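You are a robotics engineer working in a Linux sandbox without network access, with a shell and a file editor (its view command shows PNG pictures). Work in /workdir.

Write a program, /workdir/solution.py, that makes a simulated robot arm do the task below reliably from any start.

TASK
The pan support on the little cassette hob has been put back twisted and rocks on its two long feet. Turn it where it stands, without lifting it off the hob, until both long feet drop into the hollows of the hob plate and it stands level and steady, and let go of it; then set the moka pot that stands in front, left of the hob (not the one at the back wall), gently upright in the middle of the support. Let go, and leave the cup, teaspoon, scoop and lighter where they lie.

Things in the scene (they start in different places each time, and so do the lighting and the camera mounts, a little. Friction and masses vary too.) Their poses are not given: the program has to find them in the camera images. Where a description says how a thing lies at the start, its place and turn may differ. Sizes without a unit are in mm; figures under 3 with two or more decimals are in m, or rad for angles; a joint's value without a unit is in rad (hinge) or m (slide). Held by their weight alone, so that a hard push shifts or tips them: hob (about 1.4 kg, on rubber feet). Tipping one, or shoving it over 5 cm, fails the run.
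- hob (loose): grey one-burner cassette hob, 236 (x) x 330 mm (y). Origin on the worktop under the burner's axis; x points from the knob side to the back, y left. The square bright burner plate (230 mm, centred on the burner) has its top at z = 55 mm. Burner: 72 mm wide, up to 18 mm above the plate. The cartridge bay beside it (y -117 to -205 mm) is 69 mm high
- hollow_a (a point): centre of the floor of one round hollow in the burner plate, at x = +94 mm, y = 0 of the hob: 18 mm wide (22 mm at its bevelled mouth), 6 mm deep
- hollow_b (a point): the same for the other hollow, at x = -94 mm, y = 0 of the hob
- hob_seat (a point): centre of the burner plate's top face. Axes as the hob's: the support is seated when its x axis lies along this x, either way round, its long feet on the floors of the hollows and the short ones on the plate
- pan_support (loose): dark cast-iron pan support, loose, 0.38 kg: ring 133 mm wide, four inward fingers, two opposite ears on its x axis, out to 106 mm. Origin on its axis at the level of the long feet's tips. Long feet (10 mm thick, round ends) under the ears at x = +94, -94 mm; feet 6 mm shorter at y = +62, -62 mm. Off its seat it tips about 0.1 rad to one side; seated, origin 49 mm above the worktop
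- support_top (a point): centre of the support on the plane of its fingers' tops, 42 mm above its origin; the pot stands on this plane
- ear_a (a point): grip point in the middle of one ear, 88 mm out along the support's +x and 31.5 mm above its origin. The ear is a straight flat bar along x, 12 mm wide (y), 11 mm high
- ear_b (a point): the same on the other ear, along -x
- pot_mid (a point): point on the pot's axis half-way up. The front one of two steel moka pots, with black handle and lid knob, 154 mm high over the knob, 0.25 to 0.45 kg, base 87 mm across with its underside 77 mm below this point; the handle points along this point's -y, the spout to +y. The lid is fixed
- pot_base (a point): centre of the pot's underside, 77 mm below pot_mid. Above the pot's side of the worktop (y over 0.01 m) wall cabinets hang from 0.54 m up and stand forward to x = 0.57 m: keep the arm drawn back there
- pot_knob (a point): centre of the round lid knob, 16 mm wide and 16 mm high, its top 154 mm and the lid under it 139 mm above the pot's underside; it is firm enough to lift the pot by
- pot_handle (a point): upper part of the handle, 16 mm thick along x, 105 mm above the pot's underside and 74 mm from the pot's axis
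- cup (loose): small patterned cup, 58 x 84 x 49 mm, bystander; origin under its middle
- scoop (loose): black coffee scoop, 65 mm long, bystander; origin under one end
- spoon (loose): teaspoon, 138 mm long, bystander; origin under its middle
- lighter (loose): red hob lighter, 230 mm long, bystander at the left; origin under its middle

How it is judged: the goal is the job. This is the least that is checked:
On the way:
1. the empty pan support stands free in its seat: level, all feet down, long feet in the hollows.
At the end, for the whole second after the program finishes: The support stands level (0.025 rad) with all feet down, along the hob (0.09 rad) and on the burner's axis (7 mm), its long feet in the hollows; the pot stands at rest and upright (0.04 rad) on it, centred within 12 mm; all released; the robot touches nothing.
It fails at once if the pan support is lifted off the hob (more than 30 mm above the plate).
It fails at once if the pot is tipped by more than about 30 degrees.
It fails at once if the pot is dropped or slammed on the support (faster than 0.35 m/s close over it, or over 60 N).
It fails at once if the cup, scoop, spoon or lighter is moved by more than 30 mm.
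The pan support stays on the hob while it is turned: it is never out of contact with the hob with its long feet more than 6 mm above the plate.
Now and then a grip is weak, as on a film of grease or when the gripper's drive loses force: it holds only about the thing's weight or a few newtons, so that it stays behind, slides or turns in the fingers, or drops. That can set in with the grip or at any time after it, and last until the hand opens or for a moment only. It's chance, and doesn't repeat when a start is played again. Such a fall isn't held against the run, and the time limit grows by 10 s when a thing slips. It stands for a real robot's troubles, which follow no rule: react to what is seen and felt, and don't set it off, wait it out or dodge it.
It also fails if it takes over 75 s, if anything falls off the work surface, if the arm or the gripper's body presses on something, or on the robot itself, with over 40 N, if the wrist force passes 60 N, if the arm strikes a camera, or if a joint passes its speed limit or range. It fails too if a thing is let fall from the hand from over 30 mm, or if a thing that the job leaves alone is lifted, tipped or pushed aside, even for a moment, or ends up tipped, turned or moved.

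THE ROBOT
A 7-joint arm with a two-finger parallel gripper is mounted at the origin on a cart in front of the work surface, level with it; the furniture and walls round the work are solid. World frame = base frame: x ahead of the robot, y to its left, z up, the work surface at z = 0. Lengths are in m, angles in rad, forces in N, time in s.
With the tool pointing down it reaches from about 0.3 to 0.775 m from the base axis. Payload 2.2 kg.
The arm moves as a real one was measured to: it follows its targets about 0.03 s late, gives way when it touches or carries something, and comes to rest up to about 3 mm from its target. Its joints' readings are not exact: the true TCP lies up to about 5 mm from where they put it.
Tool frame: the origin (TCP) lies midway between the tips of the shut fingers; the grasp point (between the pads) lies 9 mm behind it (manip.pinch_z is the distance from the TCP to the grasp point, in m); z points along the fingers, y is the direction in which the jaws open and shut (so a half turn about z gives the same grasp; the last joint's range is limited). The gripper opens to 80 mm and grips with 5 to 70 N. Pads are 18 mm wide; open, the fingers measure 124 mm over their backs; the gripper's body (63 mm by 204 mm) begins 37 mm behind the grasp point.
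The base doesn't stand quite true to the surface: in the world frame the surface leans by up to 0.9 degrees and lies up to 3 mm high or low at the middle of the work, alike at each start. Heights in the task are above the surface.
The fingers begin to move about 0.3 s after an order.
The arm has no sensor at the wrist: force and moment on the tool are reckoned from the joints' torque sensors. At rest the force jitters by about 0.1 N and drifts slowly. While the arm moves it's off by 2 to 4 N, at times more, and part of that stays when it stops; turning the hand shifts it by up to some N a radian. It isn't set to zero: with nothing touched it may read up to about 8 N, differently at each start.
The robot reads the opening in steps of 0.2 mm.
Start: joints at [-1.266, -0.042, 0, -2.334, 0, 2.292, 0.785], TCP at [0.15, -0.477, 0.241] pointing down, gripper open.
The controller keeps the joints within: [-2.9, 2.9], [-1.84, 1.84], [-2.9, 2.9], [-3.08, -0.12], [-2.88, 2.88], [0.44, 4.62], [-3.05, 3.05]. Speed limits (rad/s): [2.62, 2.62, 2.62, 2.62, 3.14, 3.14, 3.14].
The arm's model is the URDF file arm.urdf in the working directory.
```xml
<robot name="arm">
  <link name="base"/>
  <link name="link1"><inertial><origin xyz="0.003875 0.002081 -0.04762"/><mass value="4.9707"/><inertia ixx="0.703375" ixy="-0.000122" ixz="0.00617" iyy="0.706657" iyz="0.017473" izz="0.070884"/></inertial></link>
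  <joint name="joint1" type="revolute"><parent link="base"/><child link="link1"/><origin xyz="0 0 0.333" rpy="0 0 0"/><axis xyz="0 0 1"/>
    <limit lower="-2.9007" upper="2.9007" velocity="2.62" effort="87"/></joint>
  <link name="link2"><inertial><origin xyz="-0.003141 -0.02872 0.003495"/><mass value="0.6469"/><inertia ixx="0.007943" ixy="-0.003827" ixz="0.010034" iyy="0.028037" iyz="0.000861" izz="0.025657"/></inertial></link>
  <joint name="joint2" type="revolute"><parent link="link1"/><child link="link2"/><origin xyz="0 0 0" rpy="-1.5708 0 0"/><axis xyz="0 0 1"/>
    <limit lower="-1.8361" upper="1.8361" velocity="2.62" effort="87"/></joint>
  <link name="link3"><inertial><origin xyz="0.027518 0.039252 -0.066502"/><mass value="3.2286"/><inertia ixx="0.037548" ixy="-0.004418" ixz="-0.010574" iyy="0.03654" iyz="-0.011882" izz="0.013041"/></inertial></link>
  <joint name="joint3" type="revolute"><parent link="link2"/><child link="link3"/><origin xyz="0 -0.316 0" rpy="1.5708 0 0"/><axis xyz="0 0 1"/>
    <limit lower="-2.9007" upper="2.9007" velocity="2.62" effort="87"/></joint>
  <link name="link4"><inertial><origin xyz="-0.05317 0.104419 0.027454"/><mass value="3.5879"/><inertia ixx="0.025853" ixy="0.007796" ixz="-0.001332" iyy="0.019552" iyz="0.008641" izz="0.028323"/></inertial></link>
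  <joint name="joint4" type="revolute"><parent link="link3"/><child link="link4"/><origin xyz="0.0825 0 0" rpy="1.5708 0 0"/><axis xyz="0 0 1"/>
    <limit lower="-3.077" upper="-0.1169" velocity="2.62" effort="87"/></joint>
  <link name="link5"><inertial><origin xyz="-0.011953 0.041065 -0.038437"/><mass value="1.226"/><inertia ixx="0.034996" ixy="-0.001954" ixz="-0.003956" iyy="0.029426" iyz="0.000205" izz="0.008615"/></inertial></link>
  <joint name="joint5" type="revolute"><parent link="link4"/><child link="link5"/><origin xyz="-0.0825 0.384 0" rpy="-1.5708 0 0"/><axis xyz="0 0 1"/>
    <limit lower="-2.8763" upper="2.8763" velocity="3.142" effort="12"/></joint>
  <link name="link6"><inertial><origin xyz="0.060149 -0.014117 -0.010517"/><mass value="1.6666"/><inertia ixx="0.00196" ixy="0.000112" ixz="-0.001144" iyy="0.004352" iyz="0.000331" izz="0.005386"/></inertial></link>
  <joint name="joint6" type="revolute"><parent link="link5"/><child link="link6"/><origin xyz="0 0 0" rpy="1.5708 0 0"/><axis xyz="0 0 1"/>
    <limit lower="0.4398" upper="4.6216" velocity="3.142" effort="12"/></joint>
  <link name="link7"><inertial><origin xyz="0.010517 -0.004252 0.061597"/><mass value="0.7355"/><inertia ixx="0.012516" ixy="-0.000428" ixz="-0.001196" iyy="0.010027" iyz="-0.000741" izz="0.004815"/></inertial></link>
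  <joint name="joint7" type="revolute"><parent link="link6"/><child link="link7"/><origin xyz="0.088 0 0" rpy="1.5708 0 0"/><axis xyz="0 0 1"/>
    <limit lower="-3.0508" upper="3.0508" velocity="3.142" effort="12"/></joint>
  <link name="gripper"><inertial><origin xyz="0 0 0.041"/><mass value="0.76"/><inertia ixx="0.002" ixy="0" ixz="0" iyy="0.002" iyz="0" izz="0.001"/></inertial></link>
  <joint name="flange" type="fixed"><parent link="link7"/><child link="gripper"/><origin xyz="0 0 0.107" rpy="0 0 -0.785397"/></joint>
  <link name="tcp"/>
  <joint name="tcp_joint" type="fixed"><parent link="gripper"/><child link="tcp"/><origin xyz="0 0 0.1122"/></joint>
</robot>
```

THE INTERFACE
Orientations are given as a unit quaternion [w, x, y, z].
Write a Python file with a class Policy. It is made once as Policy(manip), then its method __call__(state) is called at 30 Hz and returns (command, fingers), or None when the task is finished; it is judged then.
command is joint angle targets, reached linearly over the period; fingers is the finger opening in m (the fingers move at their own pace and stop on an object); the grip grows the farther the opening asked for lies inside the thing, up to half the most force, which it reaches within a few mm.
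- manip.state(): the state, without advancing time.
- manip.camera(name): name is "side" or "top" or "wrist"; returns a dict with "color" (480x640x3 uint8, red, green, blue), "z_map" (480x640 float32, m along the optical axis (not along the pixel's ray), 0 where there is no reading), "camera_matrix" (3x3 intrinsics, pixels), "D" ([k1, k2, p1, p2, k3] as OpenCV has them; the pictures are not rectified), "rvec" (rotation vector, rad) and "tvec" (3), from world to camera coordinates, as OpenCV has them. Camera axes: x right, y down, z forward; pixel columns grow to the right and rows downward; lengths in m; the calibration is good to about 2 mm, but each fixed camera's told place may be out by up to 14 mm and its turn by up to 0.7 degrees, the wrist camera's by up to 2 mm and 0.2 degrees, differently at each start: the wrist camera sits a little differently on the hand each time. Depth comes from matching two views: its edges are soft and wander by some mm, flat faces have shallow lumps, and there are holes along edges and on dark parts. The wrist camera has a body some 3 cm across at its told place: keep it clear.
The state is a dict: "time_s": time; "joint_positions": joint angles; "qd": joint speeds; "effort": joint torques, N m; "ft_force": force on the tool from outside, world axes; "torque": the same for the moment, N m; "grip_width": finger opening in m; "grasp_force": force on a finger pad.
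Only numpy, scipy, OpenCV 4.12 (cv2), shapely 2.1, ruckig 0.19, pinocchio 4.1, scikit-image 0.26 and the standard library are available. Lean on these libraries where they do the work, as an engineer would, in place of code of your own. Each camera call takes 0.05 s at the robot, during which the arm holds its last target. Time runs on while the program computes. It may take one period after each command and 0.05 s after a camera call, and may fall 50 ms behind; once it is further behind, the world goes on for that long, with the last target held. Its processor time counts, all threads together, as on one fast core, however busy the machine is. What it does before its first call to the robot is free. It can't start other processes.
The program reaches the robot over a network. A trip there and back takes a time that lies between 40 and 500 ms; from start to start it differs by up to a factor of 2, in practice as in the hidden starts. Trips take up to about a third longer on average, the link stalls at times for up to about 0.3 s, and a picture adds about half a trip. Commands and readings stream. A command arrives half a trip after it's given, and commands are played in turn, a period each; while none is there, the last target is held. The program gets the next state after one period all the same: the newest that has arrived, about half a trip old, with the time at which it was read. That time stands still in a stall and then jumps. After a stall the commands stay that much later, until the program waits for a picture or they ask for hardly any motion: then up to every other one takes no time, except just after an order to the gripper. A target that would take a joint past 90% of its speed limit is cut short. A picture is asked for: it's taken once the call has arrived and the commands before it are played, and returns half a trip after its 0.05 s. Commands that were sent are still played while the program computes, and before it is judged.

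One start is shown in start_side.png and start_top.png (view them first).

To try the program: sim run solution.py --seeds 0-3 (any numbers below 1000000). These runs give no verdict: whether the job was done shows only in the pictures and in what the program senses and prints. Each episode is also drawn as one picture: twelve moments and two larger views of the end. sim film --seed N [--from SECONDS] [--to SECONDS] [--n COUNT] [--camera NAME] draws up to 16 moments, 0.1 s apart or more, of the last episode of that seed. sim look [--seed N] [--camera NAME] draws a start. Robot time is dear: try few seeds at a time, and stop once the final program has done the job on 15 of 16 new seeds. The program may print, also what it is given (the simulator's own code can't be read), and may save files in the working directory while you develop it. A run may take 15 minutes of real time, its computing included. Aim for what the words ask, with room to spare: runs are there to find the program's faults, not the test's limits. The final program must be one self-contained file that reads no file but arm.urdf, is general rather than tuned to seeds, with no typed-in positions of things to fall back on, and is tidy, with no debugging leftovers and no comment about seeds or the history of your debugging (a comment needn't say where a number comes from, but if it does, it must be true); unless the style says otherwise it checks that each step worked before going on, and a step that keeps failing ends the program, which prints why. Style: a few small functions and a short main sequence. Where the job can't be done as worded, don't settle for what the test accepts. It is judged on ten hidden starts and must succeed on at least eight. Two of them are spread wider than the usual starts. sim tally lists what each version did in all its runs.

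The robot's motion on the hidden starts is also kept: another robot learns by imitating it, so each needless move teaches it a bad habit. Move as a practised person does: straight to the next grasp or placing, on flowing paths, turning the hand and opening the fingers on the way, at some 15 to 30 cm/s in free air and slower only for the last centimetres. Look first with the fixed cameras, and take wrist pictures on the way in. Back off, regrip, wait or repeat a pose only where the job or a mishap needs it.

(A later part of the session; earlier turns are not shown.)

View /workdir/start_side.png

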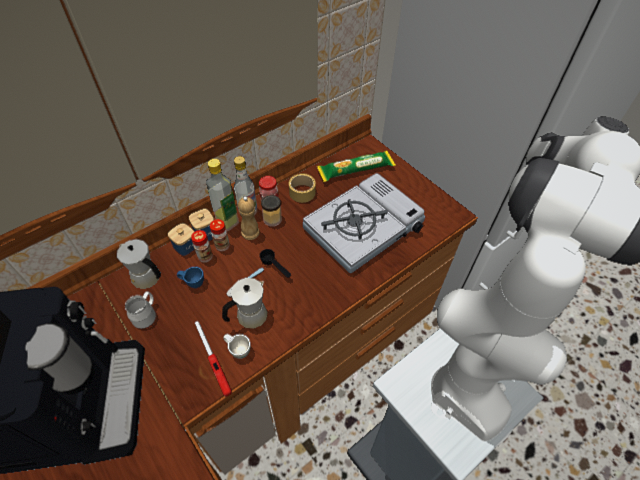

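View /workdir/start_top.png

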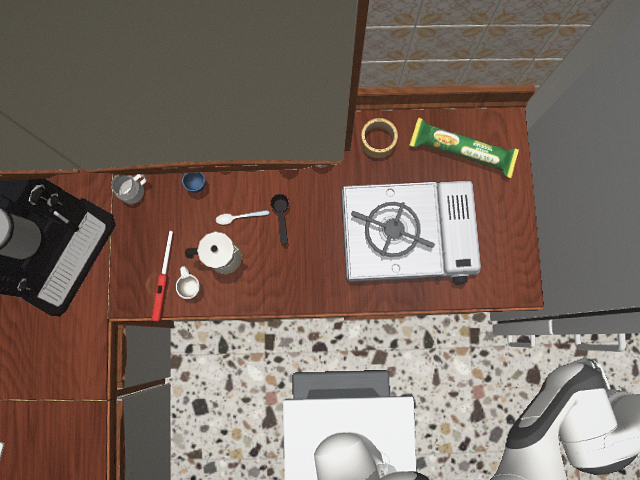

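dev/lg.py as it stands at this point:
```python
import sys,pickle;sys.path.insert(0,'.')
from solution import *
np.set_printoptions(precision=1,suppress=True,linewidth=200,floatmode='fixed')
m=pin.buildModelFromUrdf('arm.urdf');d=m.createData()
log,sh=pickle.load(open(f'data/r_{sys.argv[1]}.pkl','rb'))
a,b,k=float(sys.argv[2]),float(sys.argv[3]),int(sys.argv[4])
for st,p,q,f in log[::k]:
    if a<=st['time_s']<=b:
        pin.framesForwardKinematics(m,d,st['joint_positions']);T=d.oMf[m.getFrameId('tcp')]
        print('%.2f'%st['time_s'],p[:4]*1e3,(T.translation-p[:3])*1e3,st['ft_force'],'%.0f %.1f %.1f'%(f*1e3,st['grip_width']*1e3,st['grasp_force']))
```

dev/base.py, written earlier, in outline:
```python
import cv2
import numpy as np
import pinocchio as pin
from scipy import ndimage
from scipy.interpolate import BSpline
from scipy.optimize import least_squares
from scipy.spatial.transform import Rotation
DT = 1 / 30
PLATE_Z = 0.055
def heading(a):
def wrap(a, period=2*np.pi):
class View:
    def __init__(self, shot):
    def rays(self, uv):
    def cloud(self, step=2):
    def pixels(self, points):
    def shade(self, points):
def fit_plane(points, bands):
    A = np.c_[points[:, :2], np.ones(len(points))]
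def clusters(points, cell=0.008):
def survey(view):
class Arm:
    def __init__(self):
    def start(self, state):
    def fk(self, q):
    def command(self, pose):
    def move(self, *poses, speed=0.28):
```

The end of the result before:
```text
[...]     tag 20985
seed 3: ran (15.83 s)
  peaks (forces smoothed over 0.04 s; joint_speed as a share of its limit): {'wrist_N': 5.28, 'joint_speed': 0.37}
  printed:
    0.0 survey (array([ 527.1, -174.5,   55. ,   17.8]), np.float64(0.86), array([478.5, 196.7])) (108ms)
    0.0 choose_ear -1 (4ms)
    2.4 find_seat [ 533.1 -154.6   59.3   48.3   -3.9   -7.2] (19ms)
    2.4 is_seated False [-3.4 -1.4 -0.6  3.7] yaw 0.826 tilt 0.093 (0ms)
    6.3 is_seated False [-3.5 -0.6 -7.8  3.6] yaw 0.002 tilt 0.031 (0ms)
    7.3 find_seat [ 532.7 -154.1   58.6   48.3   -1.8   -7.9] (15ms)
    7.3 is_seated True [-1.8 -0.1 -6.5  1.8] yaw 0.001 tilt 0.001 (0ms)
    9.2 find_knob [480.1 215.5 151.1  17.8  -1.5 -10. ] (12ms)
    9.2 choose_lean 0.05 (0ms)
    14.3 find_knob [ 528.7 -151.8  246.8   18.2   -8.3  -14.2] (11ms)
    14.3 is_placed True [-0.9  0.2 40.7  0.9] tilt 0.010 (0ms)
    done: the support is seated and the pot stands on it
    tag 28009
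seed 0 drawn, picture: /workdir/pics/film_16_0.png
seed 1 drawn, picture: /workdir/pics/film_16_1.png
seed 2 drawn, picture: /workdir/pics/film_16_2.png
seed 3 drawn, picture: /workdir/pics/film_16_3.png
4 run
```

```bash
cd /workdir; python dev/lg.py 65959 3 19 2; echo; python dev/lg.py 78651 10.3 12.6 2; cat > dev/v6.py <<'E'
import sys,pickle,glob;sys.path.insert(0,'dev')
from base import *
rows=[]
for f in ('65959','78651'):
    log,sh=pickle.load(open(f'data/r_{f}.pkl','rb'))
    V=View(sh[2][1]);v,u=np.mgrid[:480,:640];P=V.eye+V.rays(np.c_[u.ravel(),v.ravel()])*V.depth.reshape(-1,1);z=P[:,2].reshape(480,640);a,b=.04,.11
    print(V.depth[V.depth>0].min())
    o=cv2.applyColorMap((np.clip((z-a)/(b-a),0,1)*255).astype('u1'),cv2.COLORMAP_TURBO);o[V.depth==0]=0;rows.append(np.hstack([V.color[...,::-1],o]))
cv2.imwrite('pics/a.png',np.vstack(rows))
E
python dev/v6.py
```

View /workdir/pics/a.png

```text
3.03 [  541.2   -97.3   144.6 -1306.1] [  3.0 -17.3  32.1] [ 3.1  2.0 -4.3] 38 77.7 0.0
3.11 [  539.2   -90.1   129.5 -1302.3] [  2.4 -15.6  29.8] [ 2.8  2.2 -4.7] 38 71.6 0.0
3.17 [  538.2   -86.2   114.1 -1300.3] [  1.2 -11.5  29.3] [ 1.6  1.5 -4.1] 38 65.2 0.0
3.24 [  537.9   -85.0   101.6 -1299.6] [-0.4 -5.4 26.9] [ 1.5  1.8 -2.6] 38 58.5 0.0
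3.30 [  537.9   -85.0    93.0 -1299.5] [-1.4 -0.9 23.0] [ 0.7  2.8 -3.7] 38 52.6 0.0
3.38 [  538.0   -85.0    88.2 -1299.5] [-1.8  1.1 10.9] [ 1.2  2.0 -3.8] 38 44.3 0.0
3.44 [  538.0   -85.1    85.6 -1299.5] [-1.7  0.7  4.1] [-0.1  1.9 -5.0] 0 39.9 0.0
3.51 [  538.0   -85.1    83.3 -1299.5] [-1.2  0.4  0.4] [-0.2  3.1 -4.6] 0 38.4 0.0
3.58 [  538.0   -85.1    81.9 -1299.5] [-0.7  0.3  0.7] [-0.5  3.2 -3.0] 0 38.1 0.0
3.63 [  538.0   -85.1    81.8 -1299.5] [-0.1  0.2  1.3] [ 0.2  2.7 -3.6] 0 38.1 0.0
3.71 [  538.0   -85.1    81.8 -1299.5] [-0.3  0.2  1.0] [-0.1  2.9 -3.6] 0 38.1 0.0
3.78 [  538.0   -85.1    81.8 -1299.5] [-0.7  0.3 -0.0] [-0.0  2.5 -4.1] 0 37.9 0.0
3.84 [  538.0   -85.1    81.8 -1299.5] [-0.8  0.3 -0.4] [-0.0  2.4 -4.0] 0 35.2 0.0
3.92 [  538.0   -85.1    81.8 -1299.5] [-0.6  0.3 -0.3] [ 0.2  2.6 -3.8] 0 28.8 0.0
3.97 [  538.0   -85.1    81.8 -1299.5] [-0.6  0.3 -0.3] [ 0.0  2.5 -3.8] 0 23.9 0.0
4.04 [  538.0   -85.1    81.8 -1299.5] [-0.6  0.3 -0.3] [-1.6  2.4 -3.5] 0 16.5 0.7
4.11 [  537.9   -85.1    81.8 -1298.5] [-0.4  0.3 -0.3] [-1.4  3.0 -3.0] 0 11.8 35.0
4.17 [  536.7   -85.5    81.8 -1284.9] [ 0.9  0.7 -0.2] [ 0.4  3.6 -3.7] 0 11.8 35.0
4.24 [  533.4   -86.7    81.8 -1247.3] [ 4.2  1.8 -0.2] [ 0.5  3.5 -3.5] 0 11.8 35.0
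4.31 [  528.3   -88.6    81.8 -1188.0] [ 9.2  3.8 -0.3] [ 0.8  2.9 -3.5] 0 11.8 35.1
4.38 [  522.7   -91.2    81.9 -1121.3] [13.5  5.9 -0.5] [ 0.9  2.6 -3.0] 0 11.8 35.3
4.45 [  517.2   -94.1    81.9 -1054.5] [14.9  7.4 -0.6] [ 2.5  3.0 -3.0] 0 11.8 35.2
4.50 [ 512.0  -97.4   81.9 -987.7] [15.5  8.6 -0.6] [ 1.9  2.5 -1.6] 0 11.8 35.2
4.58 [ 506.9 -100.9   82.0 -920.9] [11.9  7.8 -0.6] [-0.2  2.5 -2.3] 0 11.8 35.2
4.63 [ 502.1 -104.8   82.0 -854.1] [12.0  8.9 -0.6] [-2.2  2.7 -2.4] 0 11.8 35.2
4.71 [ 497.5 -109.0   82.1 -787.3] [10.7  9.0 -0.7] [-1.5  2.7 -1.5] 0 11.8 35.2
4.78 [ 493.3 -113.5   82.1 -720.4] [10.0  9.4 -0.8] [-2.3  2.1 -3.0] 0 11.8 35.2
4.85 [ 489.3 -118.2   82.2 -653.6] [ 9.6 10.1 -0.8] [-2.2  1.7 -3.1] 0 11.8 35.2
4.92 [ 485.6 -123.2   82.2 -586.8] [ 8.9 10.6 -0.8] [-2.5  2.6 -3.1] 0 11.8 35.2
4.98 [ 482.3 -128.4   82.3 -519.9] [ 7.9 10.8 -0.9] [-4.3  1.0 -4.0] 0 11.8 35.2
5.04 [ 479.3 -133.8   82.4 -453.0] [ 7.4 11.6 -1.0] [-3.7  2.0 -1.6] 0 11.8 35.2
5.11 [ 476.6 -139.4   82.4 -386.1] [ 6.7 12.0 -0.9] [-5.4  0.7 -3.1] 0 11.8 35.2
5.18 [ 474.5 -144.6   82.5 -325.2] [ 5.3 11.1 -0.9] [-6.8 -0.4 -2.0] 0 11.8 35.2
5.24 [ 473.3 -148.0   82.6 -285.0] [ 4.2  9.8 -0.9] [-5.5  0.4 -3.0] 0 11.8 35.2
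5.31 [ 472.8 -149.8   82.6 -264.8] [ 2.4  5.9 -0.9] [-4.8  0.3 -5.6] 0 11.8 35.0
5.38 [ 472.4 -151.1   82.6 -250.2] [ 0.5  2.7 -1.5] [-6.1  0.1 -6.9] 0 11.8 35.0
5.45 [ 472.0 -152.2   82.6 -237.7] [-1.1  1.1 -2.1] [-6.6 -1.3 -6.3] 0 11.8 35.0
5.51 [ 471.9 -152.5   82.6 -234.2] [-1.1  0.9 -2.1] [-6.2 -1.6 -6.5] 0 11.8 35.0
5.58 [ 471.9 -152.5   82.1 -234.2] [-1.1  0.8 -1.7] [-5.9 -0.8 -6.9] 0 11.8 35.0
5.64 [ 471.9 -152.5   81.0 -234.2] [-1.2  0.6 -0.5] [-6.4 -0.7 -6.7] 0 11.8 35.0
5.71 [ 471.9 -152.5   79.9 -234.2] [-1.3  0.3  0.6] [-6.0 -1.0 -6.7] 0 11.8 35.0
5.78 [ 471.9 -152.5   78.7 -234.2] [-1.3  0.3  1.6] [-6.2 -0.7 -6.2] 0 11.8 35.0
5.84 [ 471.9 -152.5   77.5 -234.2] [-1.4  0.3  2.0] [-6.5  0.0 -5.3] 0 11.8 35.0
5.92 [ 471.9 -152.5   76.7 -234.2] [-1.6  0.4  1.5] [-7.5  0.5 -3.7] 0 11.8 35.0
5.97 [ 471.9 -152.5   76.6 -234.2] [-1.7  0.5  0.8] [-8.3  1.0 -2.4] 38 11.8 35.0
6.04 [ 471.9 -152.5   76.6 -234.2] [-1.7  0.6  0.3] [-8.7  1.4 -2.0] 38 11.8 35.0
6.11 [ 471.9 -152.5   76.6 -234.2] [-1.7  0.6  0.2] [-8.8  1.6 -1.9] 38 11.8 35.0
6.17 [ 471.9 -152.5   76.6 -234.2] [-1.7  0.6  0.2] [-8.7  1.7 -2.0] 38 11.8 35.0
6.23 [ 471.9 -152.5   76.6 -234.2] [-1.7  0.6  0.2] [-8.7  1.7 -2.0] 38 11.8 35.0
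6.32 [ 471.9 -152.5   76.6 -234.2] [-1.7  0.6  0.2] [-8.6  1.6 -2.2] 38 11.8 35.0
6.36 [ 471.9 -152.5   76.6 -234.2] [-1.7  0.6  0.2] [-8.6  1.7 -2.1] 38 11.8 35.0
6.44 [ 471.9 -152.5   76.6 -234.2] [-1.0  0.4  0.3] [-6.0 -0.4 -3.8] 38 16.5 0.0
6.52 [ 471.9 -152.5   76.6 -234.2] [-0.8  0.3  0.1] [-6.0 -0.5 -3.8] 38 23.4 0.0
6.58 [ 471.9 -152.5   76.8 -234.2] [-0.9  0.3 -0.2] [-6.1 -0.3 -3.7] 38 30.0 0.0
6.81 [ 471.9 -152.5   78.9 -234.2] [-0.9  0.3 -2.4] [-6.2 -0.5 -3.8] 38 37.9 0.0
6.87 [ 471.9 -152.5   84.9 -234.2] [-0.8  0.3 -8.3] [-6.4 -0.2 -4.0] 38 37.9 0.0
6.92 [ 471.9 -152.5   94.9 -234.2] [ -0.5   0.2 -18.0] [-6.4  0.0 -4.5] 38 37.9 0.0
7.00 [ 472.3 -152.6  108.9 -234.2] [  0.2  -0.1 -28.7] [-6.9 -0.2 -6.5] 38 37.9 0.0
7.07 [ 474.2 -153.0  126.1 -234.2] [ -0.8   0.0 -37.4] [-7.1 -0.2 -6.7] 38 37.9 0.0
7.12 [ 477.9 -153.9  143.6 -234.2] [ -3.6   0.5 -42.2] [-6.9  0.6 -4.7] 38 37.9 0.0
7.20 [ 483.2 -155.2  160.1 -234.2] [ -6.3   0.9 -36.5] [-5.3  1.5 -5.1] 38 37.9 0.0
7.28 [ 489.6 -156.8  175.2 -234.2] [ -8.5   1.2 -27.6] [-4.7 -0.4 -3.6] 38 37.9 0.0
7.33 [ 496.4 -158.5  187.9 -234.2] [-11.2   1.8 -24.0] [-6.6 -1.4 -3.8] 38 37.9 0.0
7.40 [ 502.0 -159.8  197.5 -234.2] [-11.4   1.7 -18.6] [-6.0 -1.2 -3.6] 38 37.9 0.0
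7.47 [ 506.0 -160.8  204.1 -234.2] [ -8.6   0.9 -13.4] [-4.5 -1.4 -4.9] 38 37.9 0.0
7.54 [ 508.3 -161.3  207.9 -234.2] [-4.5 -0.0 -7.8] [-4.5  0.6 -4.3] 38 37.9 0.0
7.60 [ 509.0 -161.5  209.1 -234.2] [-2.2 -0.4 -4.4] [-4.3  0.4 -5.1] 38 37.9 0.0
7.67 [ 509.0 -161.4  209.1 -234.2] [-0.3 -0.9 -1.2] [-4.3  0.9 -5.4] 38 37.9 0.0
7.90 [ 508.6 -159.3  209.1 -234.5] [ 0.0 -3.0 -0.7] [-4.3  0.9 -6.1] 38 37.9 0.0
7.97 [ 507.6 -153.4  209.1 -235.2] [ 1.0 -8.8 -0.7] [-4.3  0.5 -6.0] 38 37.9 0.0
8.03 [ 505.9 -143.6  209.0 -236.5] [  2.7 -17.7  -0.9] [-4.1 -0.3 -5.5] 38 37.9 0.0
8.10 [ 503.6 -129.9  209.0 -238.2] [  4.9 -27.2  -1.5] [-3.7 -0.8 -5.4] 38 37.9 0.0
8.17 [ 500.7 -112.8  209.0 -240.4] [  6.8 -34.7  -2.2] [-5.0 -2.1 -5.5] 38 37.9 0.0
8.23 [ 497.6  -94.5  209.0 -242.7] [  7.8 -38.1  -2.3] [-6.4 -2.9 -4.3] 38 37.9 0.0
8.30 [ 494.4  -76.2  209.0 -245.1] [  8.0 -37.8  -1.9] [-6.2 -1.4 -4.2] 38 37.9 0.0
8.37 [ 491.3  -57.9  209.0 -247.4] [  7.6 -36.0  -1.3] [-5.5 -1.6 -4.9] 38 37.9 0.0
8.43 [ 488.2  -39.6  209.0 -249.7] [  7.1 -35.0  -1.0] [-6.4 -0.8 -4.4] 38 37.9 0.0
8.49 [ 485.1  -21.3  209.0 -252.1] [  7.3 -37.5  -1.1] [-5.2 -0.5 -4.6] 38 37.9 0.0
8.57 [ 481.9   -3.0  209.0 -254.4] [  6.8 -36.1  -1.4] [-5.8 -0.4 -4.4] 38 37.9 0.0
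8.62 [ 478.8   15.3  209.0 -256.7] [  7.3 -38.7  -1.5] [-6.4 -1.9 -5.6] 38 37.9 0.0
8.69 [ 475.7   33.6  209.0 -259.1] [  7.3 -38.4  -1.5] [-6.3 -0.8 -4.6] 38 37.9 0.0
8.77 [ 472.6   51.9  209.0 -261.4] [  6.8 -35.7  -1.4] [-5.2 -0.7 -5.3] 38 37.9 0.0
8.82 [ 469.5   70.2  209.0 -263.7] [  6.8 -38.0  -1.4] [-5.9  0.2 -4.9] 38 37.9 0.0
8.88 [ 466.3   88.5  209.0 -266.1] [  6.7 -40.4  -1.6] [-6.1  0.3 -4.9] 38 37.9 0.0
8.96 [ 463.2  106.8  209.0 -268.4] [  5.8 -38.3  -1.6] [-7.1 -2.1 -4.2] 38 37.9 0.0
9.03 [ 460.1  125.1  209.0 -270.7] [  5.4 -38.5  -0.9] [-7.6 -2.1 -4.8] 38 37.9 0.0
9.08 [ 457.0  143.4  209.0 -273.1] [  5.4 -41.1  -0.2] [-7.6 -1.6 -3.9] 38 37.9 0.0
9.14 [ 453.8  161.7  209.0 -275.4] [  5.7 -43.6   0.0] [-5.8 -0.4 -4.0] 38 37.9 0.0
9.23 [ 450.7  180.0  209.0 -277.7] [  4.7 -37.0  -0.4] [-6.7 -0.7 -3.7] 38 37.9 0.0
9.30 [ 447.6  198.3  209.0 -280.1] [  4.8 -37.0  -0.8] [-5.4 -0.7 -3.6] 38 37.9 0.0
9.36 [ 444.5  216.6  209.0 -282.4] [  5.2 -39.3  -0.8] [-3.8  0.7 -4.7] 38 37.9 0.0
9.42 [ 441.4  234.9  209.0 -284.7] [  5.6 -41.7  -0.7] [-6.4 -1.5 -4.9] 38 37.9 0.0
9.45 [ 438.2  253.2  209.0 -287.1] [  7.1 -50.9  -0.6] [-6.6 -0.7 -4.1] 38 37.9 0.0
9.55 [ 435.2  271.1  209.0 -289.3] [  5.6 -42.8  -0.5] [-6.8  3.3 -3.8] 38 37.9 0.0
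9.62 [ 432.6  286.4  209.0 -291.3] [  6.9 -48.0  -0.8] [-6.0 -1.7 -3.7] 38 37.9 0.0
9.69 [ 430.6  297.8  209.0 -292.8] [  7.3 -48.3  -0.7] [-5.4 -5.1 -4.0] 38 37.9 0.0
9.76 [ 429.3  305.3  209.0 -293.7] [  5.2 -37.0  -0.3] [-5.3 -2.3 -3.6] 38 37.9 0.0
9.82 [ 428.7  308.9  209.0 -294.2] [  1.5 -20.1  -0.3] [-5.6  1.3 -2.5] 38 37.9 0.0
9.90 [ 428.6  309.6  209.0 -294.3] [-1.4 -4.9 -1.0] [-7.1  2.1 -2.1] 38 37.9 0.0
10.18 [ 428.7  309.9  208.4 -294.2] [ 0.6 -1.1 -0.4] [-6.1 -0.4 -2.3] 38 37.9 0.0
10.24 [ 429.1  311.7  205.4 -294.2] [ 0.1 -2.8  2.5] [-6.1 -0.5 -2.0] 38 37.9 0.0
10.31 [ 430.0  315.3  199.5 -294.0] [-0.8 -6.2  8.5] [-5.9 -1.0 -2.0] 38 37.9 0.0
10.38 [ 431.2  320.5  190.3 -293.8] [ -2.1 -10.5  17.0] [-6.1 -1.2 -0.8] 38 37.9 0.0
10.45 [ 432.9  325.2  176.9 -293.6] [ -2.5 -11.9  26.0] [-5.6 -0.4 -1.3] 38 37.9 0.0
10.52 [ 434.4  327.3  163.1 -293.5] [-3.2 -8.5 30.3] [-6.1  0.0 -1.9] 38 37.9 0.0
10.57 [ 435.4  327.4  152.7 -293.5] [-4.1 -2.9 27.9] [-6.4  0.6 -1.9] 38 37.9 0.0
10.65 [ 436.0  327.2  146.3 -293.5] [-4.9  2.1 14.5] [-6.2  0.9 -4.3] 38 37.9 0.0
10.70 [ 436.3  327.1  143.1 -293.5] [-4.3  2.5  6.1] [-5.8  1.4 -5.6] 0 37.9 0.0
10.78 [ 436.5  327.0  140.8 -293.5] [-1.6  0.4 -1.1] [-6.5  0.1 -5.6] 0 37.9 0.0
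10.84 [ 436.7  326.9  138.8 -293.5] [ 0.3 -1.3  0.0] [-5.7 -0.3 -3.2] 0 37.9 0.0
10.91 [ 436.7  326.9  138.3 -293.5] [ 0.8 -1.0  1.8] [-5.8  0.5 -2.3] 0 37.9 0.0
10.98 [ 436.7  326.9  138.3 -293.5] [ 0.0 -0.5  1.3] [-6.0  0.6 -3.4] 0 37.9 0.0
11.04 [ 436.7  326.9  138.3 -293.5] [-0.5 -0.5  0.1] [-6.1  0.5 -4.0] 0 37.9 0.0
11.12 [ 436.7  326.9  138.3 -293.5] [-0.6 -0.6 -0.7] [-6.5  0.0 -4.6] 0 36.9 0.0
11.18 [ 436.7  326.9  138.3 -293.5] [-0.5 -0.5 -0.6] [-6.5  0.1 -4.3] 0 32.5 0.0
11.25 [ 436.7  326.9  138.3 -293.5] [-0.4 -0.4 -0.6] [-6.5 -0.1 -4.5] 0 25.6 0.0
11.31 [ 436.7  326.9  138.3 -293.5] [-0.4 -0.4 -0.6] [-6.7  0.1 -4.6] 0 19.9 0.0
11.38 [ 436.7  326.9  138.4 -293.5] [-0.3 -0.3 -0.7] [-6.8  0.6 -4.6] 0 13.8 35.0
11.45 [ 436.7  326.9  140.6 -293.5] [-0.3 -0.3 -2.9] [-6.5  0.8 -5.3] 0 13.8 35.0
11.52 [ 436.7  326.9  146.6 -293.5] [-0.3 -0.3 -8.9] [-6.4  0.9 -5.3] 0 13.8 35.0
11.58 [ 436.7  326.9  156.6 -293.5] [ -0.1  -0.2 -18.5] [-6.3  0.6 -7.1] 0 14.0 15.4
11.64 [ 436.7  326.9  170.6 -293.5] [  0.4   0.1 -29.6] [-7.4 -0.1 -6.8] 0 14.5 9.1
11.72 [ 436.7  326.9  179.0 -293.5] [  1.4  -0.0 -27.4] [-4.5  0.2 -6.6] 38 7.6 0.0
11.78 [ 436.7  326.9  179.0 -293.5] [  2.4  -0.0 -11.0] [-4.1  0.0 -6.3] 38 2.0 0.0
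11.83 [ 436.7  326.9  179.0 -293.5] [ 2.0 -0.3  1.8] [-4.7  0.0 -1.8] 38 0.7 0.0
11.91 [ 436.7  326.9  179.0 -293.5] [ 0.2 -1.1  9.8] [-4.7 -0.5 -0.6] 38 0.5 0.0
11.97 [ 436.7  326.9  179.0 -293.5] [-1.1 -1.5  5.0] [-5.2 -0.7 -4.4] 38 0.5 0.0
12.05 [ 436.7  326.9  179.0 -293.5] [-1.1 -0.8 -2.6] [-5.6 -0.6 -7.0] 38 0.5 0.0
12.11 [ 436.7  326.9  179.0 -293.5] [-0.5 -0.1 -4.5] [-5.1 -0.3 -6.2] 38 1.2 0.0
12.16 [ 436.7  326.9  179.0 -293.5] [-0.1  0.1 -3.6] [-5.3 -0.3 -5.3] 38 4.4 0.0
12.24 [ 436.7  326.9  179.0 -293.5] [ 0.4  0.3 -0.8] [-5.5  0.1 -4.3] 38 12.1 0.0
12.31 [ 436.7  326.9  179.0 -293.5] [ 0.2 -0.1 -0.2] [-6.3  0.3 -4.5] 38 18.7 0.0
12.38 [ 436.7  326.9  179.2 -293.5] [ 0.0 -0.2 -0.5] [-6.4  0.6 -4.6] 38 26.1 0.0
12.44 [ 436.5  327.0  181.4 -293.5] [ 0.2 -0.3 -2.7] [-6.4  0.6 -4.6] 38 32.0 0.0
12.51 [ 436.0  327.2  187.3 -293.5] [ 0.8 -0.5 -8.6] [-6.1  0.6 -4.7] 38 36.4 0.0
12.57 [ 434.8  327.6  197.2 -293.5] [  2.0  -0.9 -18.3] [-6.1  0.5 -5.3] 38 37.6 0.0
12.62 [ 429.3  329.4  208.9 -293.5] [  7.7  -2.5 -28.3] [-6.2  0.5 -6.7] 38 37.9 0.0
12.71 [ 420.0  332.2  215.7 -293.5] [ 17.2  -5.2 -25.9] [-4.7  0.3 -6.6] 38 37.9 0.0
12.76 [ 413.0  334.4  219.2 -293.5] [ 22.9  -6.6 -19.6] [-3.6  0.8 -4.9] 38 37.9 0.0
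12.84 [ 409.4  335.5  220.9 -293.5] [17.1 -4.5 -4.1] [-3.5 -0.8 -1.7] 38 37.9 0.0
12.92 [ 408.7  335.7  221.3 -293.5] [ 4.8 -0.4  3.2] [-7.2 -0.9 -1.5] 38 37.9 0.0
12.98 [ 408.8  335.7  221.1 -293.5] [-3.3  1.8  2.9] [-7.7 -0.4 -3.1] 38 37.9 0.0
13.20 [ 409.8  335.4  219.3 -293.5] [-0.4 -1.2  0.8] [-4.9 -1.2 -3.2] 38 37.9 0.0
13.26 [ 412.5  334.4  214.1 -293.4] [-3.2  0.2  6.3] [-5.5 -0.7 -3.8] 38 37.9 0.0
13.33 [ 417.2  332.9  205.4 -293.3] [-8.2  2.0 14.6] [-6.6 -0.9 -3.1] 38 37.9 0.0
13.40 [ 423.5  330.8  193.3 -293.2] [-14.0   3.2  24.0] [-8.2 -0.1 -2.1] 38 37.9 0.0
13.47 [ 429.3  328.9  177.8 -293.0] [-16.8   3.4  32.3] [-9.0  0.5 -2.2] 38 37.9 0.0
13.54 [ 432.5  327.7  163.6 -293.0] [-12.8   1.6  32.7] [-6.8  1.4 -2.6] 38 37.9 0.0
13.60 [ 433.7  327.3  152.9 -293.0] [-7.1 -0.6 28.9] [-4.8 -1.3 -2.4] 38 37.9 0.0
13.67 [ 434.1  327.1  146.2 -293.0] [-1.2 -2.5 17.7] [-4.0 -0.9 -4.9] 38 37.9 0.0
13.72 [ 434.3  327.0  142.8 -293.0] [ 0.8 -2.7  9.3] [-3.6 -1.1 -6.6] 0 37.9 0.0
13.80 [ 434.4  326.9  140.5 -293.0] [ 0.6 -0.9  0.4] [-4.6  0.2 -6.1] 0 37.9 0.0
13.87 [ 434.6  326.8  138.4 -293.0] [-0.3  0.2  0.8] [-5.9  0.6 -4.1] 0 37.9 0.0
13.93 [ 434.6  326.8  137.8 -293.0] [-0.2  0.4  2.2] [-5.7  0.5 -2.9] 0 37.9 0.0
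14.01 [ 434.6  326.8  137.8 -293.0] [-0.4  0.1  1.6] [-5.7  0.6 -3.4] 0 37.9 0.0
14.06 [ 434.6  326.8  137.8 -293.0] [-0.7 -0.2  0.6] [-6.2  0.9 -3.9] 0 37.9 0.0
14.12 [ 434.6  326.8  137.8 -293.0] [-0.7 -0.2 -0.3] [-6.0  0.5 -3.9] 0 37.9 0.0
14.20 [ 434.6  326.8  137.8 -293.0] [-0.6 -0.1 -0.6] [-5.9  0.8 -3.4] 0 33.2 0.0
14.26 [ 434.6  326.8  137.8 -293.0] [-0.6 -0.1 -0.6] [-6.2  0.8 -3.6] 0 28.0 0.0
14.34 [ 434.6  326.8  137.8 -293.0] [-0.6 -0.1 -0.6] [-6.2  0.7 -3.5] 0 19.9 0.0
14.40 [ 434.6  326.8  138.0 -293.0] [-0.5  0.0 -0.6] [-5.7  1.2 -5.7] 0 14.3 33.6
14.47 [ 434.6  326.8  140.1 -293.0] [-0.4 -0.0 -2.8] [-5.9  1.1 -4.4] 0 13.8 35.0
14.53 [ 434.6  326.8  146.1 -293.0] [-0.4 -0.0 -8.8] [-5.7  1.1 -4.3] 0 13.8 35.0
14.60 [ 434.6  326.8  156.1 -293.0] [ -0.4   0.0 -18.7] [-6.0  0.6 -7.6] 0 13.8 35.0
14.67 [ 434.6  326.8  170.1 -293.0] [ -0.4  -0.0 -31.2] [ -5.9   0.7 -10.0] 0 13.8 35.0
14.74 [ 434.6  326.8  187.6 -293.0] [  0.2  -0.1 -40.5] [ -6.1   0.0 -11.6] 0 13.8 35.0
14.80 [ 434.6  326.8  206.2 -293.0] [  1.1  -0.2 -46.5] [ -5.3  -0.2 -10.7] 0 13.8 35.0
14.86 [ 434.8  325.8  224.8 -293.0] [  1.5   0.6 -48.2] [-5.6 -0.5 -9.0] 0 13.8 35.0
14.94 [ 436.3  319.9  242.3 -293.0] [ -0.3   6.2 -38.6] [-5.1  0.2 -8.1] 0 13.8 35.0
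14.99 [ 439.4  307.0  255.2 -293.0] [ -3.9  18.8 -35.9] [-6.5  0.9 -6.5] 0 13.8 35.0
15.07 [ 443.6  289.8  260.9 -293.0] [ -8.2  33.3 -21.3] [-7.1  2.0 -6.1] 0 13.8 35.0
15.12 [ 447.9  271.7  261.7 -293.1] [-11.1  44.2  -9.5] [-9.3  4.3 -5.4] 0 13.8 35.0
15.20 [ 452.3  253.6  261.7 -293.1] [-10.1  43.3   0.8] [-6.9  2.1 -3.0] 0 13.8 35.0
15.28 [ 456.7  235.4  261.7 -293.1] [-7.8 35.6  2.2] [-5.5 -0.8 -5.9] 0 13.8 35.0
15.33 [ 461.1  217.3  261.7 -293.2] [-7.8 34.5 -1.0] [-5.6 -1.6 -7.9] 0 13.8 35.0
15.40 [ 465.5  199.1  261.7 -293.2] [-7.6 34.5 -4.4] [ -5.8  -1.5 -10.1] 0 13.8 35.0
15.47 [ 469.9  181.0  261.7 -293.2] [-7.4 34.8 -4.9] [-6.8  0.2 -8.8] 0 13.8 35.0
15.53 [ 474.3  162.8  261.7 -293.3] [-8.5 38.4 -3.7] [-6.4  0.1 -8.7] 0 13.8 35.0
15.60 [ 478.6  144.7  261.7 -293.3] [-9.0 38.2 -2.3] [-5.8  0.2 -7.3] 0 13.8 35.0
15.66 [ 483.0  126.6  261.7 -293.4] [-10.1  39.5  -2.1] [-4.3  0.9 -8.7] 0 13.8 35.0
15.73 [ 487.4  108.4  261.7 -293.4] [-9.6 36.4 -2.5] [-4.3 -0.0 -7.6] 0 13.8 35.0
15.80 [ 491.8   90.3  261.7 -293.4] [-9.2 36.5 -3.0] [-5.8  0.7 -9.1] 0 13.8 35.0
15.86 [ 496.2   72.1  261.7 -293.5] [-9.5 39.0 -3.2] [-6.9  0.7 -7.6] 0 13.8 35.0
15.93 [ 500.6   54.0  261.7 -293.5] [-9.9 39.2 -3.1] [-5.7  2.6 -8.8] 0 13.8 35.0
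16.00 [ 505.0   35.8  261.7 -293.5] [-10.6  36.9  -3.0] [-6.4  0.9 -7.6] 0 13.8 35.0
16.07 [ 509.4   17.7  261.7 -293.6] [-11.7  36.7  -2.5] [-6.6  0.6 -7.9] 0 13.8 35.0
16.13 [ 513.7   -0.5  261.7 -293.6] [-12.2  36.7  -2.1] [-7.3  0.6 -7.5] 0 13.8 35.0
16.20 [ 518.1  -18.6  261.7 -293.6] [-12.0  36.8  -2.1] [-5.6 -0.5 -7.5] 0 13.8 35.0
16.27 [ 522.5  -36.7  261.7 -293.7] [-11.0  34.7  -2.5] [-5.4  0.6 -7.1] 0 13.8 35.0
16.33 [ 526.9  -54.9  261.7 -293.7] [-11.4  37.0  -2.8] [-7.6  0.4 -6.5] 0 13.8 35.0
16.40 [ 531.3  -73.0  261.7 -293.7] [-11.4  37.0  -3.0] [-6.9 -0.3 -8.5] 0 13.8 35.0
16.40 [ 535.7  -91.2  261.7 -293.8] [-15.7  55.2  -3.0] [-6.9 -0.3 -8.5] 0 13.8 35.0
16.53 [ 540.1 -109.3  261.7 -293.8] [-12.3  39.1  -3.2] [-5.0 -2.9 -8.2] 0 13.8 35.0
16.60 [ 544.5 -127.4  261.7 -293.9] [-13.7  45.6  -3.2] [-5.7  1.9 -8.1] 0 13.8 35.0
16.68 [ 548.5 -144.3  260.4 -293.9] [-13.2  47.0  -1.5] [-6.0  2.8 -8.0] 0 13.8 35.0
16.73 [ 551.7 -157.6  257.4 -293.9] [-13.1  46.4   1.8] [-6.1  2.2 -8.4] 0 13.8 35.0
16.80 [ 553.8 -166.1  252.8 -293.9] [-10.7  31.3   5.9] [-5.7 -0.8 -8.6] 0 13.8 35.0
16.87 [ 554.7 -169.7  248.2 -293.9] [-7.8 15.9  8.9] [-5.1 -2.8 -6.0] 0 13.8 35.0
16.94 [ 554.9 -170.6  245.3 -293.9] [-4.4  2.5  7.8] [-4.8 -4.5 -7.7] 0 13.8 35.0
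17.00 [ 555.0 -170.9  243.0 -293.9] [-2.6 -2.1  5.4] [-4.6 -4.3 -7.4] 0 13.8 35.0
17.07 [ 555.0 -170.9  240.6 -293.9] [-1.1 -2.4  2.4] [-4.9 -1.4 -7.4] 0 13.8 35.0
17.13 [ 555.0 -170.9  238.3 -293.9] [-0.5 -0.5  1.3] [-5.5  0.1 -7.2] 0 13.8 35.0
17.20 [ 555.0 -170.9  236.0 -293.9] [-0.7  0.6  2.3] [-6.0  0.5 -7.1] 0 13.8 35.0
17.25 [ 555.0 -170.9  234.8 -293.9] [-1.1  0.5  2.9] [-6.6 -0.3 -6.9] 0 13.8 35.0
17.32 [ 555.0 -170.9  234.7 -293.9] [-1.4  0.3  1.5] [-6.0 -0.8 -7.0] 38 13.8 35.0
17.40 [ 555.0 -170.9  234.7 -293.9] [-0.3 -0.1  0.3] [-6.1 -1.8 -1.9] 38 13.8 35.0
17.48 [ 555.0 -170.9  234.7 -293.9] [-0.1 -0.3  0.2] [-6.9 -1.6 -1.7] 38 13.8 35.0
17.52 [ 555.0 -170.9  234.7 -293.9] [-0.0 -0.3  0.3] [-6.9 -1.8 -1.8] 38 13.8 35.0
17.59 [ 555.0 -170.9  234.7 -293.9] [-0.1 -0.3  0.3] [-6.8 -1.7 -2.0] 38 13.8 35.0
17.67 [ 555.0 -170.9  234.7 -293.9] [-0.1 -0.3  0.3] [-7.0 -2.0 -1.9] 38 13.8 35.0
17.73 [ 555.0 -170.9  234.7 -293.9] [-0.1 -0.3  0.2] [-7.1 -1.7 -2.1] 38 13.8 18.0
17.81 [ 555.0 -170.9  234.7 -293.9] [-0.2 -0.2 -0.0] [-6.1 -1.3 -4.0] 38 19.2 0.0
17.88 [ 555.0 -170.9  234.7 -293.9] [-0.4 -0.2 -0.4] [-6.2 -1.2 -4.3] 38 25.3 0.0
17.94 [ 554.9 -170.9  235.6 -293.9] [-0.4 -0.2 -1.3] [-5.9 -1.3 -4.1] 38 32.0 0.0
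18.01 [ 554.7 -170.8  239.5 -293.9] [-0.2 -0.3 -5.3] [-5.8 -1.3 -3.9] 38 36.4 0.0
18.07 [ 554.3 -170.6  247.5 -293.9] [  0.2  -0.5 -13.3] [-6.0 -1.0 -4.1] 38 37.6 0.0
18.13 [ 552.2 -169.9  259.2 -293.9] [  2.8  -1.3 -23.7] [-5.5 -0.9 -5.7] 38 37.9 0.0
18.20 [ 544.3 -167.4  269.3 -293.9] [ 11.1  -3.9 -28.7] [-6.3 -1.5 -7.4] 38 37.9 0.0
18.27 [ 536.0 -164.9  274.3 -293.9] [ 18.8  -6.3 -22.6] [-4.7 -1.4 -6.5] 38 37.9 0.0
18.34 [ 530.8 -163.3  277.1 -293.9] [18.4 -6.3 -9.2] [-3.7 -3.0 -3.6] 38 37.9 0.0
18.38 [ 528.9 -162.7  278.2 -293.9] [15.6 -5.4 -4.0] [-4.9 -1.2 -1.3] 38 37.9 0.0
18.38 [ 528.8 -162.7  278.3 -293.9] [15.8 -5.5 -4.1] [-4.9 -1.2 -1.3] 38 37.9 0.0

10.30 [435.8 155.0 171.0 151.2] [-11.2  -5.6  28.7] [1.5 4.1 0.6] 38 37.9 0.0
10.37 [438.3 155.7 158.6 151.3] [-8.0 -3.5 29.5] [2.1 4.2 1.9] 38 37.9 0.0
10.43 [439.3 155.8 150.0 151.3] [-4.5 -1.2 22.0] [1.8 5.7 1.2] 38 37.9 0.0
10.50 [439.8 155.8 145.1 151.3] [-3.0 -0.1  9.7] [ 2.6  6.6 -1.0] 38 37.9 0.0
10.56 [440.0 155.9 142.6 151.3] [-2.4  0.2  1.5] [ 1.3  5.7 -3.3] 0 37.9 0.0
10.63 [440.3 155.9 140.3 151.3] [-1.3  0.0 -1.0] [ 2.1  5.1 -2.9] 0 37.9 0.0
10.69 [440.4 155.9 138.8 151.3] [-0.6 -0.1  1.2] [ 2.0  4.7 -1.1] 0 37.9 0.0
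10.77 [440.4 155.9 138.7 151.3] [-0.2  0.0  1.8] [ 2.2  4.4 -0.7] 0 37.9 0.0
10.82 [440.4 155.9 138.7 151.3] [-0.5 -0.1  1.1] [ 2.5  4.8 -0.7] 0 37.9 0.0
10.90 [440.4 155.9 138.7 151.3] [-1.0 -0.2 -0.3] [ 3.0  4.9 -0.9] 0 37.9 0.0
10.96 [440.4 155.9 138.7 151.3] [-0.8 -0.2 -0.5] [ 3.0  5.1 -1.0] 0 35.2 0.0
11.03 [440.4 155.9 138.7 151.3] [-0.7 -0.1 -0.5] [ 3.1  5.3 -0.7] 0 28.8 0.0
11.10 [440.4 155.9 138.7 151.3] [-0.7 -0.1 -0.5] [ 3.0  5.1 -0.7] 0 22.4 0.0
11.17 [440.4 155.9 138.7 151.3] [-0.7 -0.2 -0.5] [3.1 4.1 0.3] 0 15.7 0.5
11.23 [440.4 155.9 139.5 151.3] [-0.6 -0.4 -1.3] [ 2.8  4.0 -1.2] 0 13.8 35.0
11.30 [440.4 155.9 143.5 151.3] [-0.6 -0.4 -5.3] [ 2.8  4.3 -1.8] 0 13.8 35.0
11.37 [440.4 155.9 151.5 151.3] [ -0.5  -0.4 -13.2] [ 3.0  4.5 -3.0] 0 13.8 26.2
11.43 [440.4 155.9 163.5 151.3] [ -0.0  -0.3 -23.6] [ 2.2  3.9 -3.5] 0 14.8 6.8
11.49 [440.4 155.9 179.5 151.3] [  0.7  -0.2 -34.1] [ 3.1  3.5 -3.6] 0 14.8 6.2
11.57 [440.4 155.9 179.5 151.3] [  1.9  -0.4 -19.9] [ 2.8  4.9 -3.1] 38 4.4 0.0
11.62 [440.4 155.9 179.5 151.3] [ 2.2 -0.6 -4.6] [ 1.9  4.0 -0.0] 38 1.2 0.0
11.70 [440.4 155.9 179.5 151.3] [ 0.6 -1.0  8.6] [0.5 3.6 3.2] 38 0.5 0.0
11.77 [440.4 155.9 179.5 151.3] [-1.1 -1.3  7.1] [ 1.0  4.6 -0.0] 38 0.5 0.0
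11.82 [440.4 155.9 179.5 151.3] [-1.8 -1.3  1.1] [-0.1  3.2 -1.8] 38 0.5 0.0
11.90 [440.4 155.9 179.5 151.3] [-0.7 -0.7 -3.6] [ 1.4  3.4 -2.4] 38 0.5 0.0
11.96 [440.4 155.9 179.5 151.3] [-0.1 -0.4 -3.5] [ 1.3  3.2 -1.3] 38 3.2 0.0
12.03 [440.4 155.9 179.5 151.3] [ 0.5 -0.2 -1.4] [ 1.9  2.8 -0.4] 38 9.6 0.0
12.10 [440.4 155.9 179.5 151.3] [ 0.3 -0.4 -0.5] [ 1.5  2.8 -0.2] 38 16.2 0.0
12.17 [440.4 155.9 179.5 151.3] [ 0.1 -0.5 -0.6] [ 1.4  2.6 -0.7] 38 22.9 0.0
12.23 [440.3 155.9 180.3 151.3] [ 0.2 -0.5 -1.4] [ 1.4  2.8 -0.6] 38 29.5 0.0
12.30 [439.9 155.9 184.3 151.3] [ 0.5 -0.5 -5.4] [ 1.5  3.1 -0.4] 38 35.4 0.0
12.36 [439.2 155.8 192.2 151.3] [  1.3  -0.4 -13.3] [ 1.6  3.0 -0.9] 38 37.1 0.0
12.43 [436.5 155.5 203.8 151.3] [  4.1  -0.1 -22.8] [ 1.0  2.7 -1.2] 38 37.9 0.0
12.50 [427.9 154.3 213.6 151.3] [ 12.7   0.8 -25.8] [ 1.5  4.3 -1.5] 38 37.9 0.0
12.57 [419.0 153.0 218.1 151.3] [ 20.2   1.8 -18.1] [ 2.9  5.3 -0.0] 38 37.9 0.0
0.063773535
0.06389733
```

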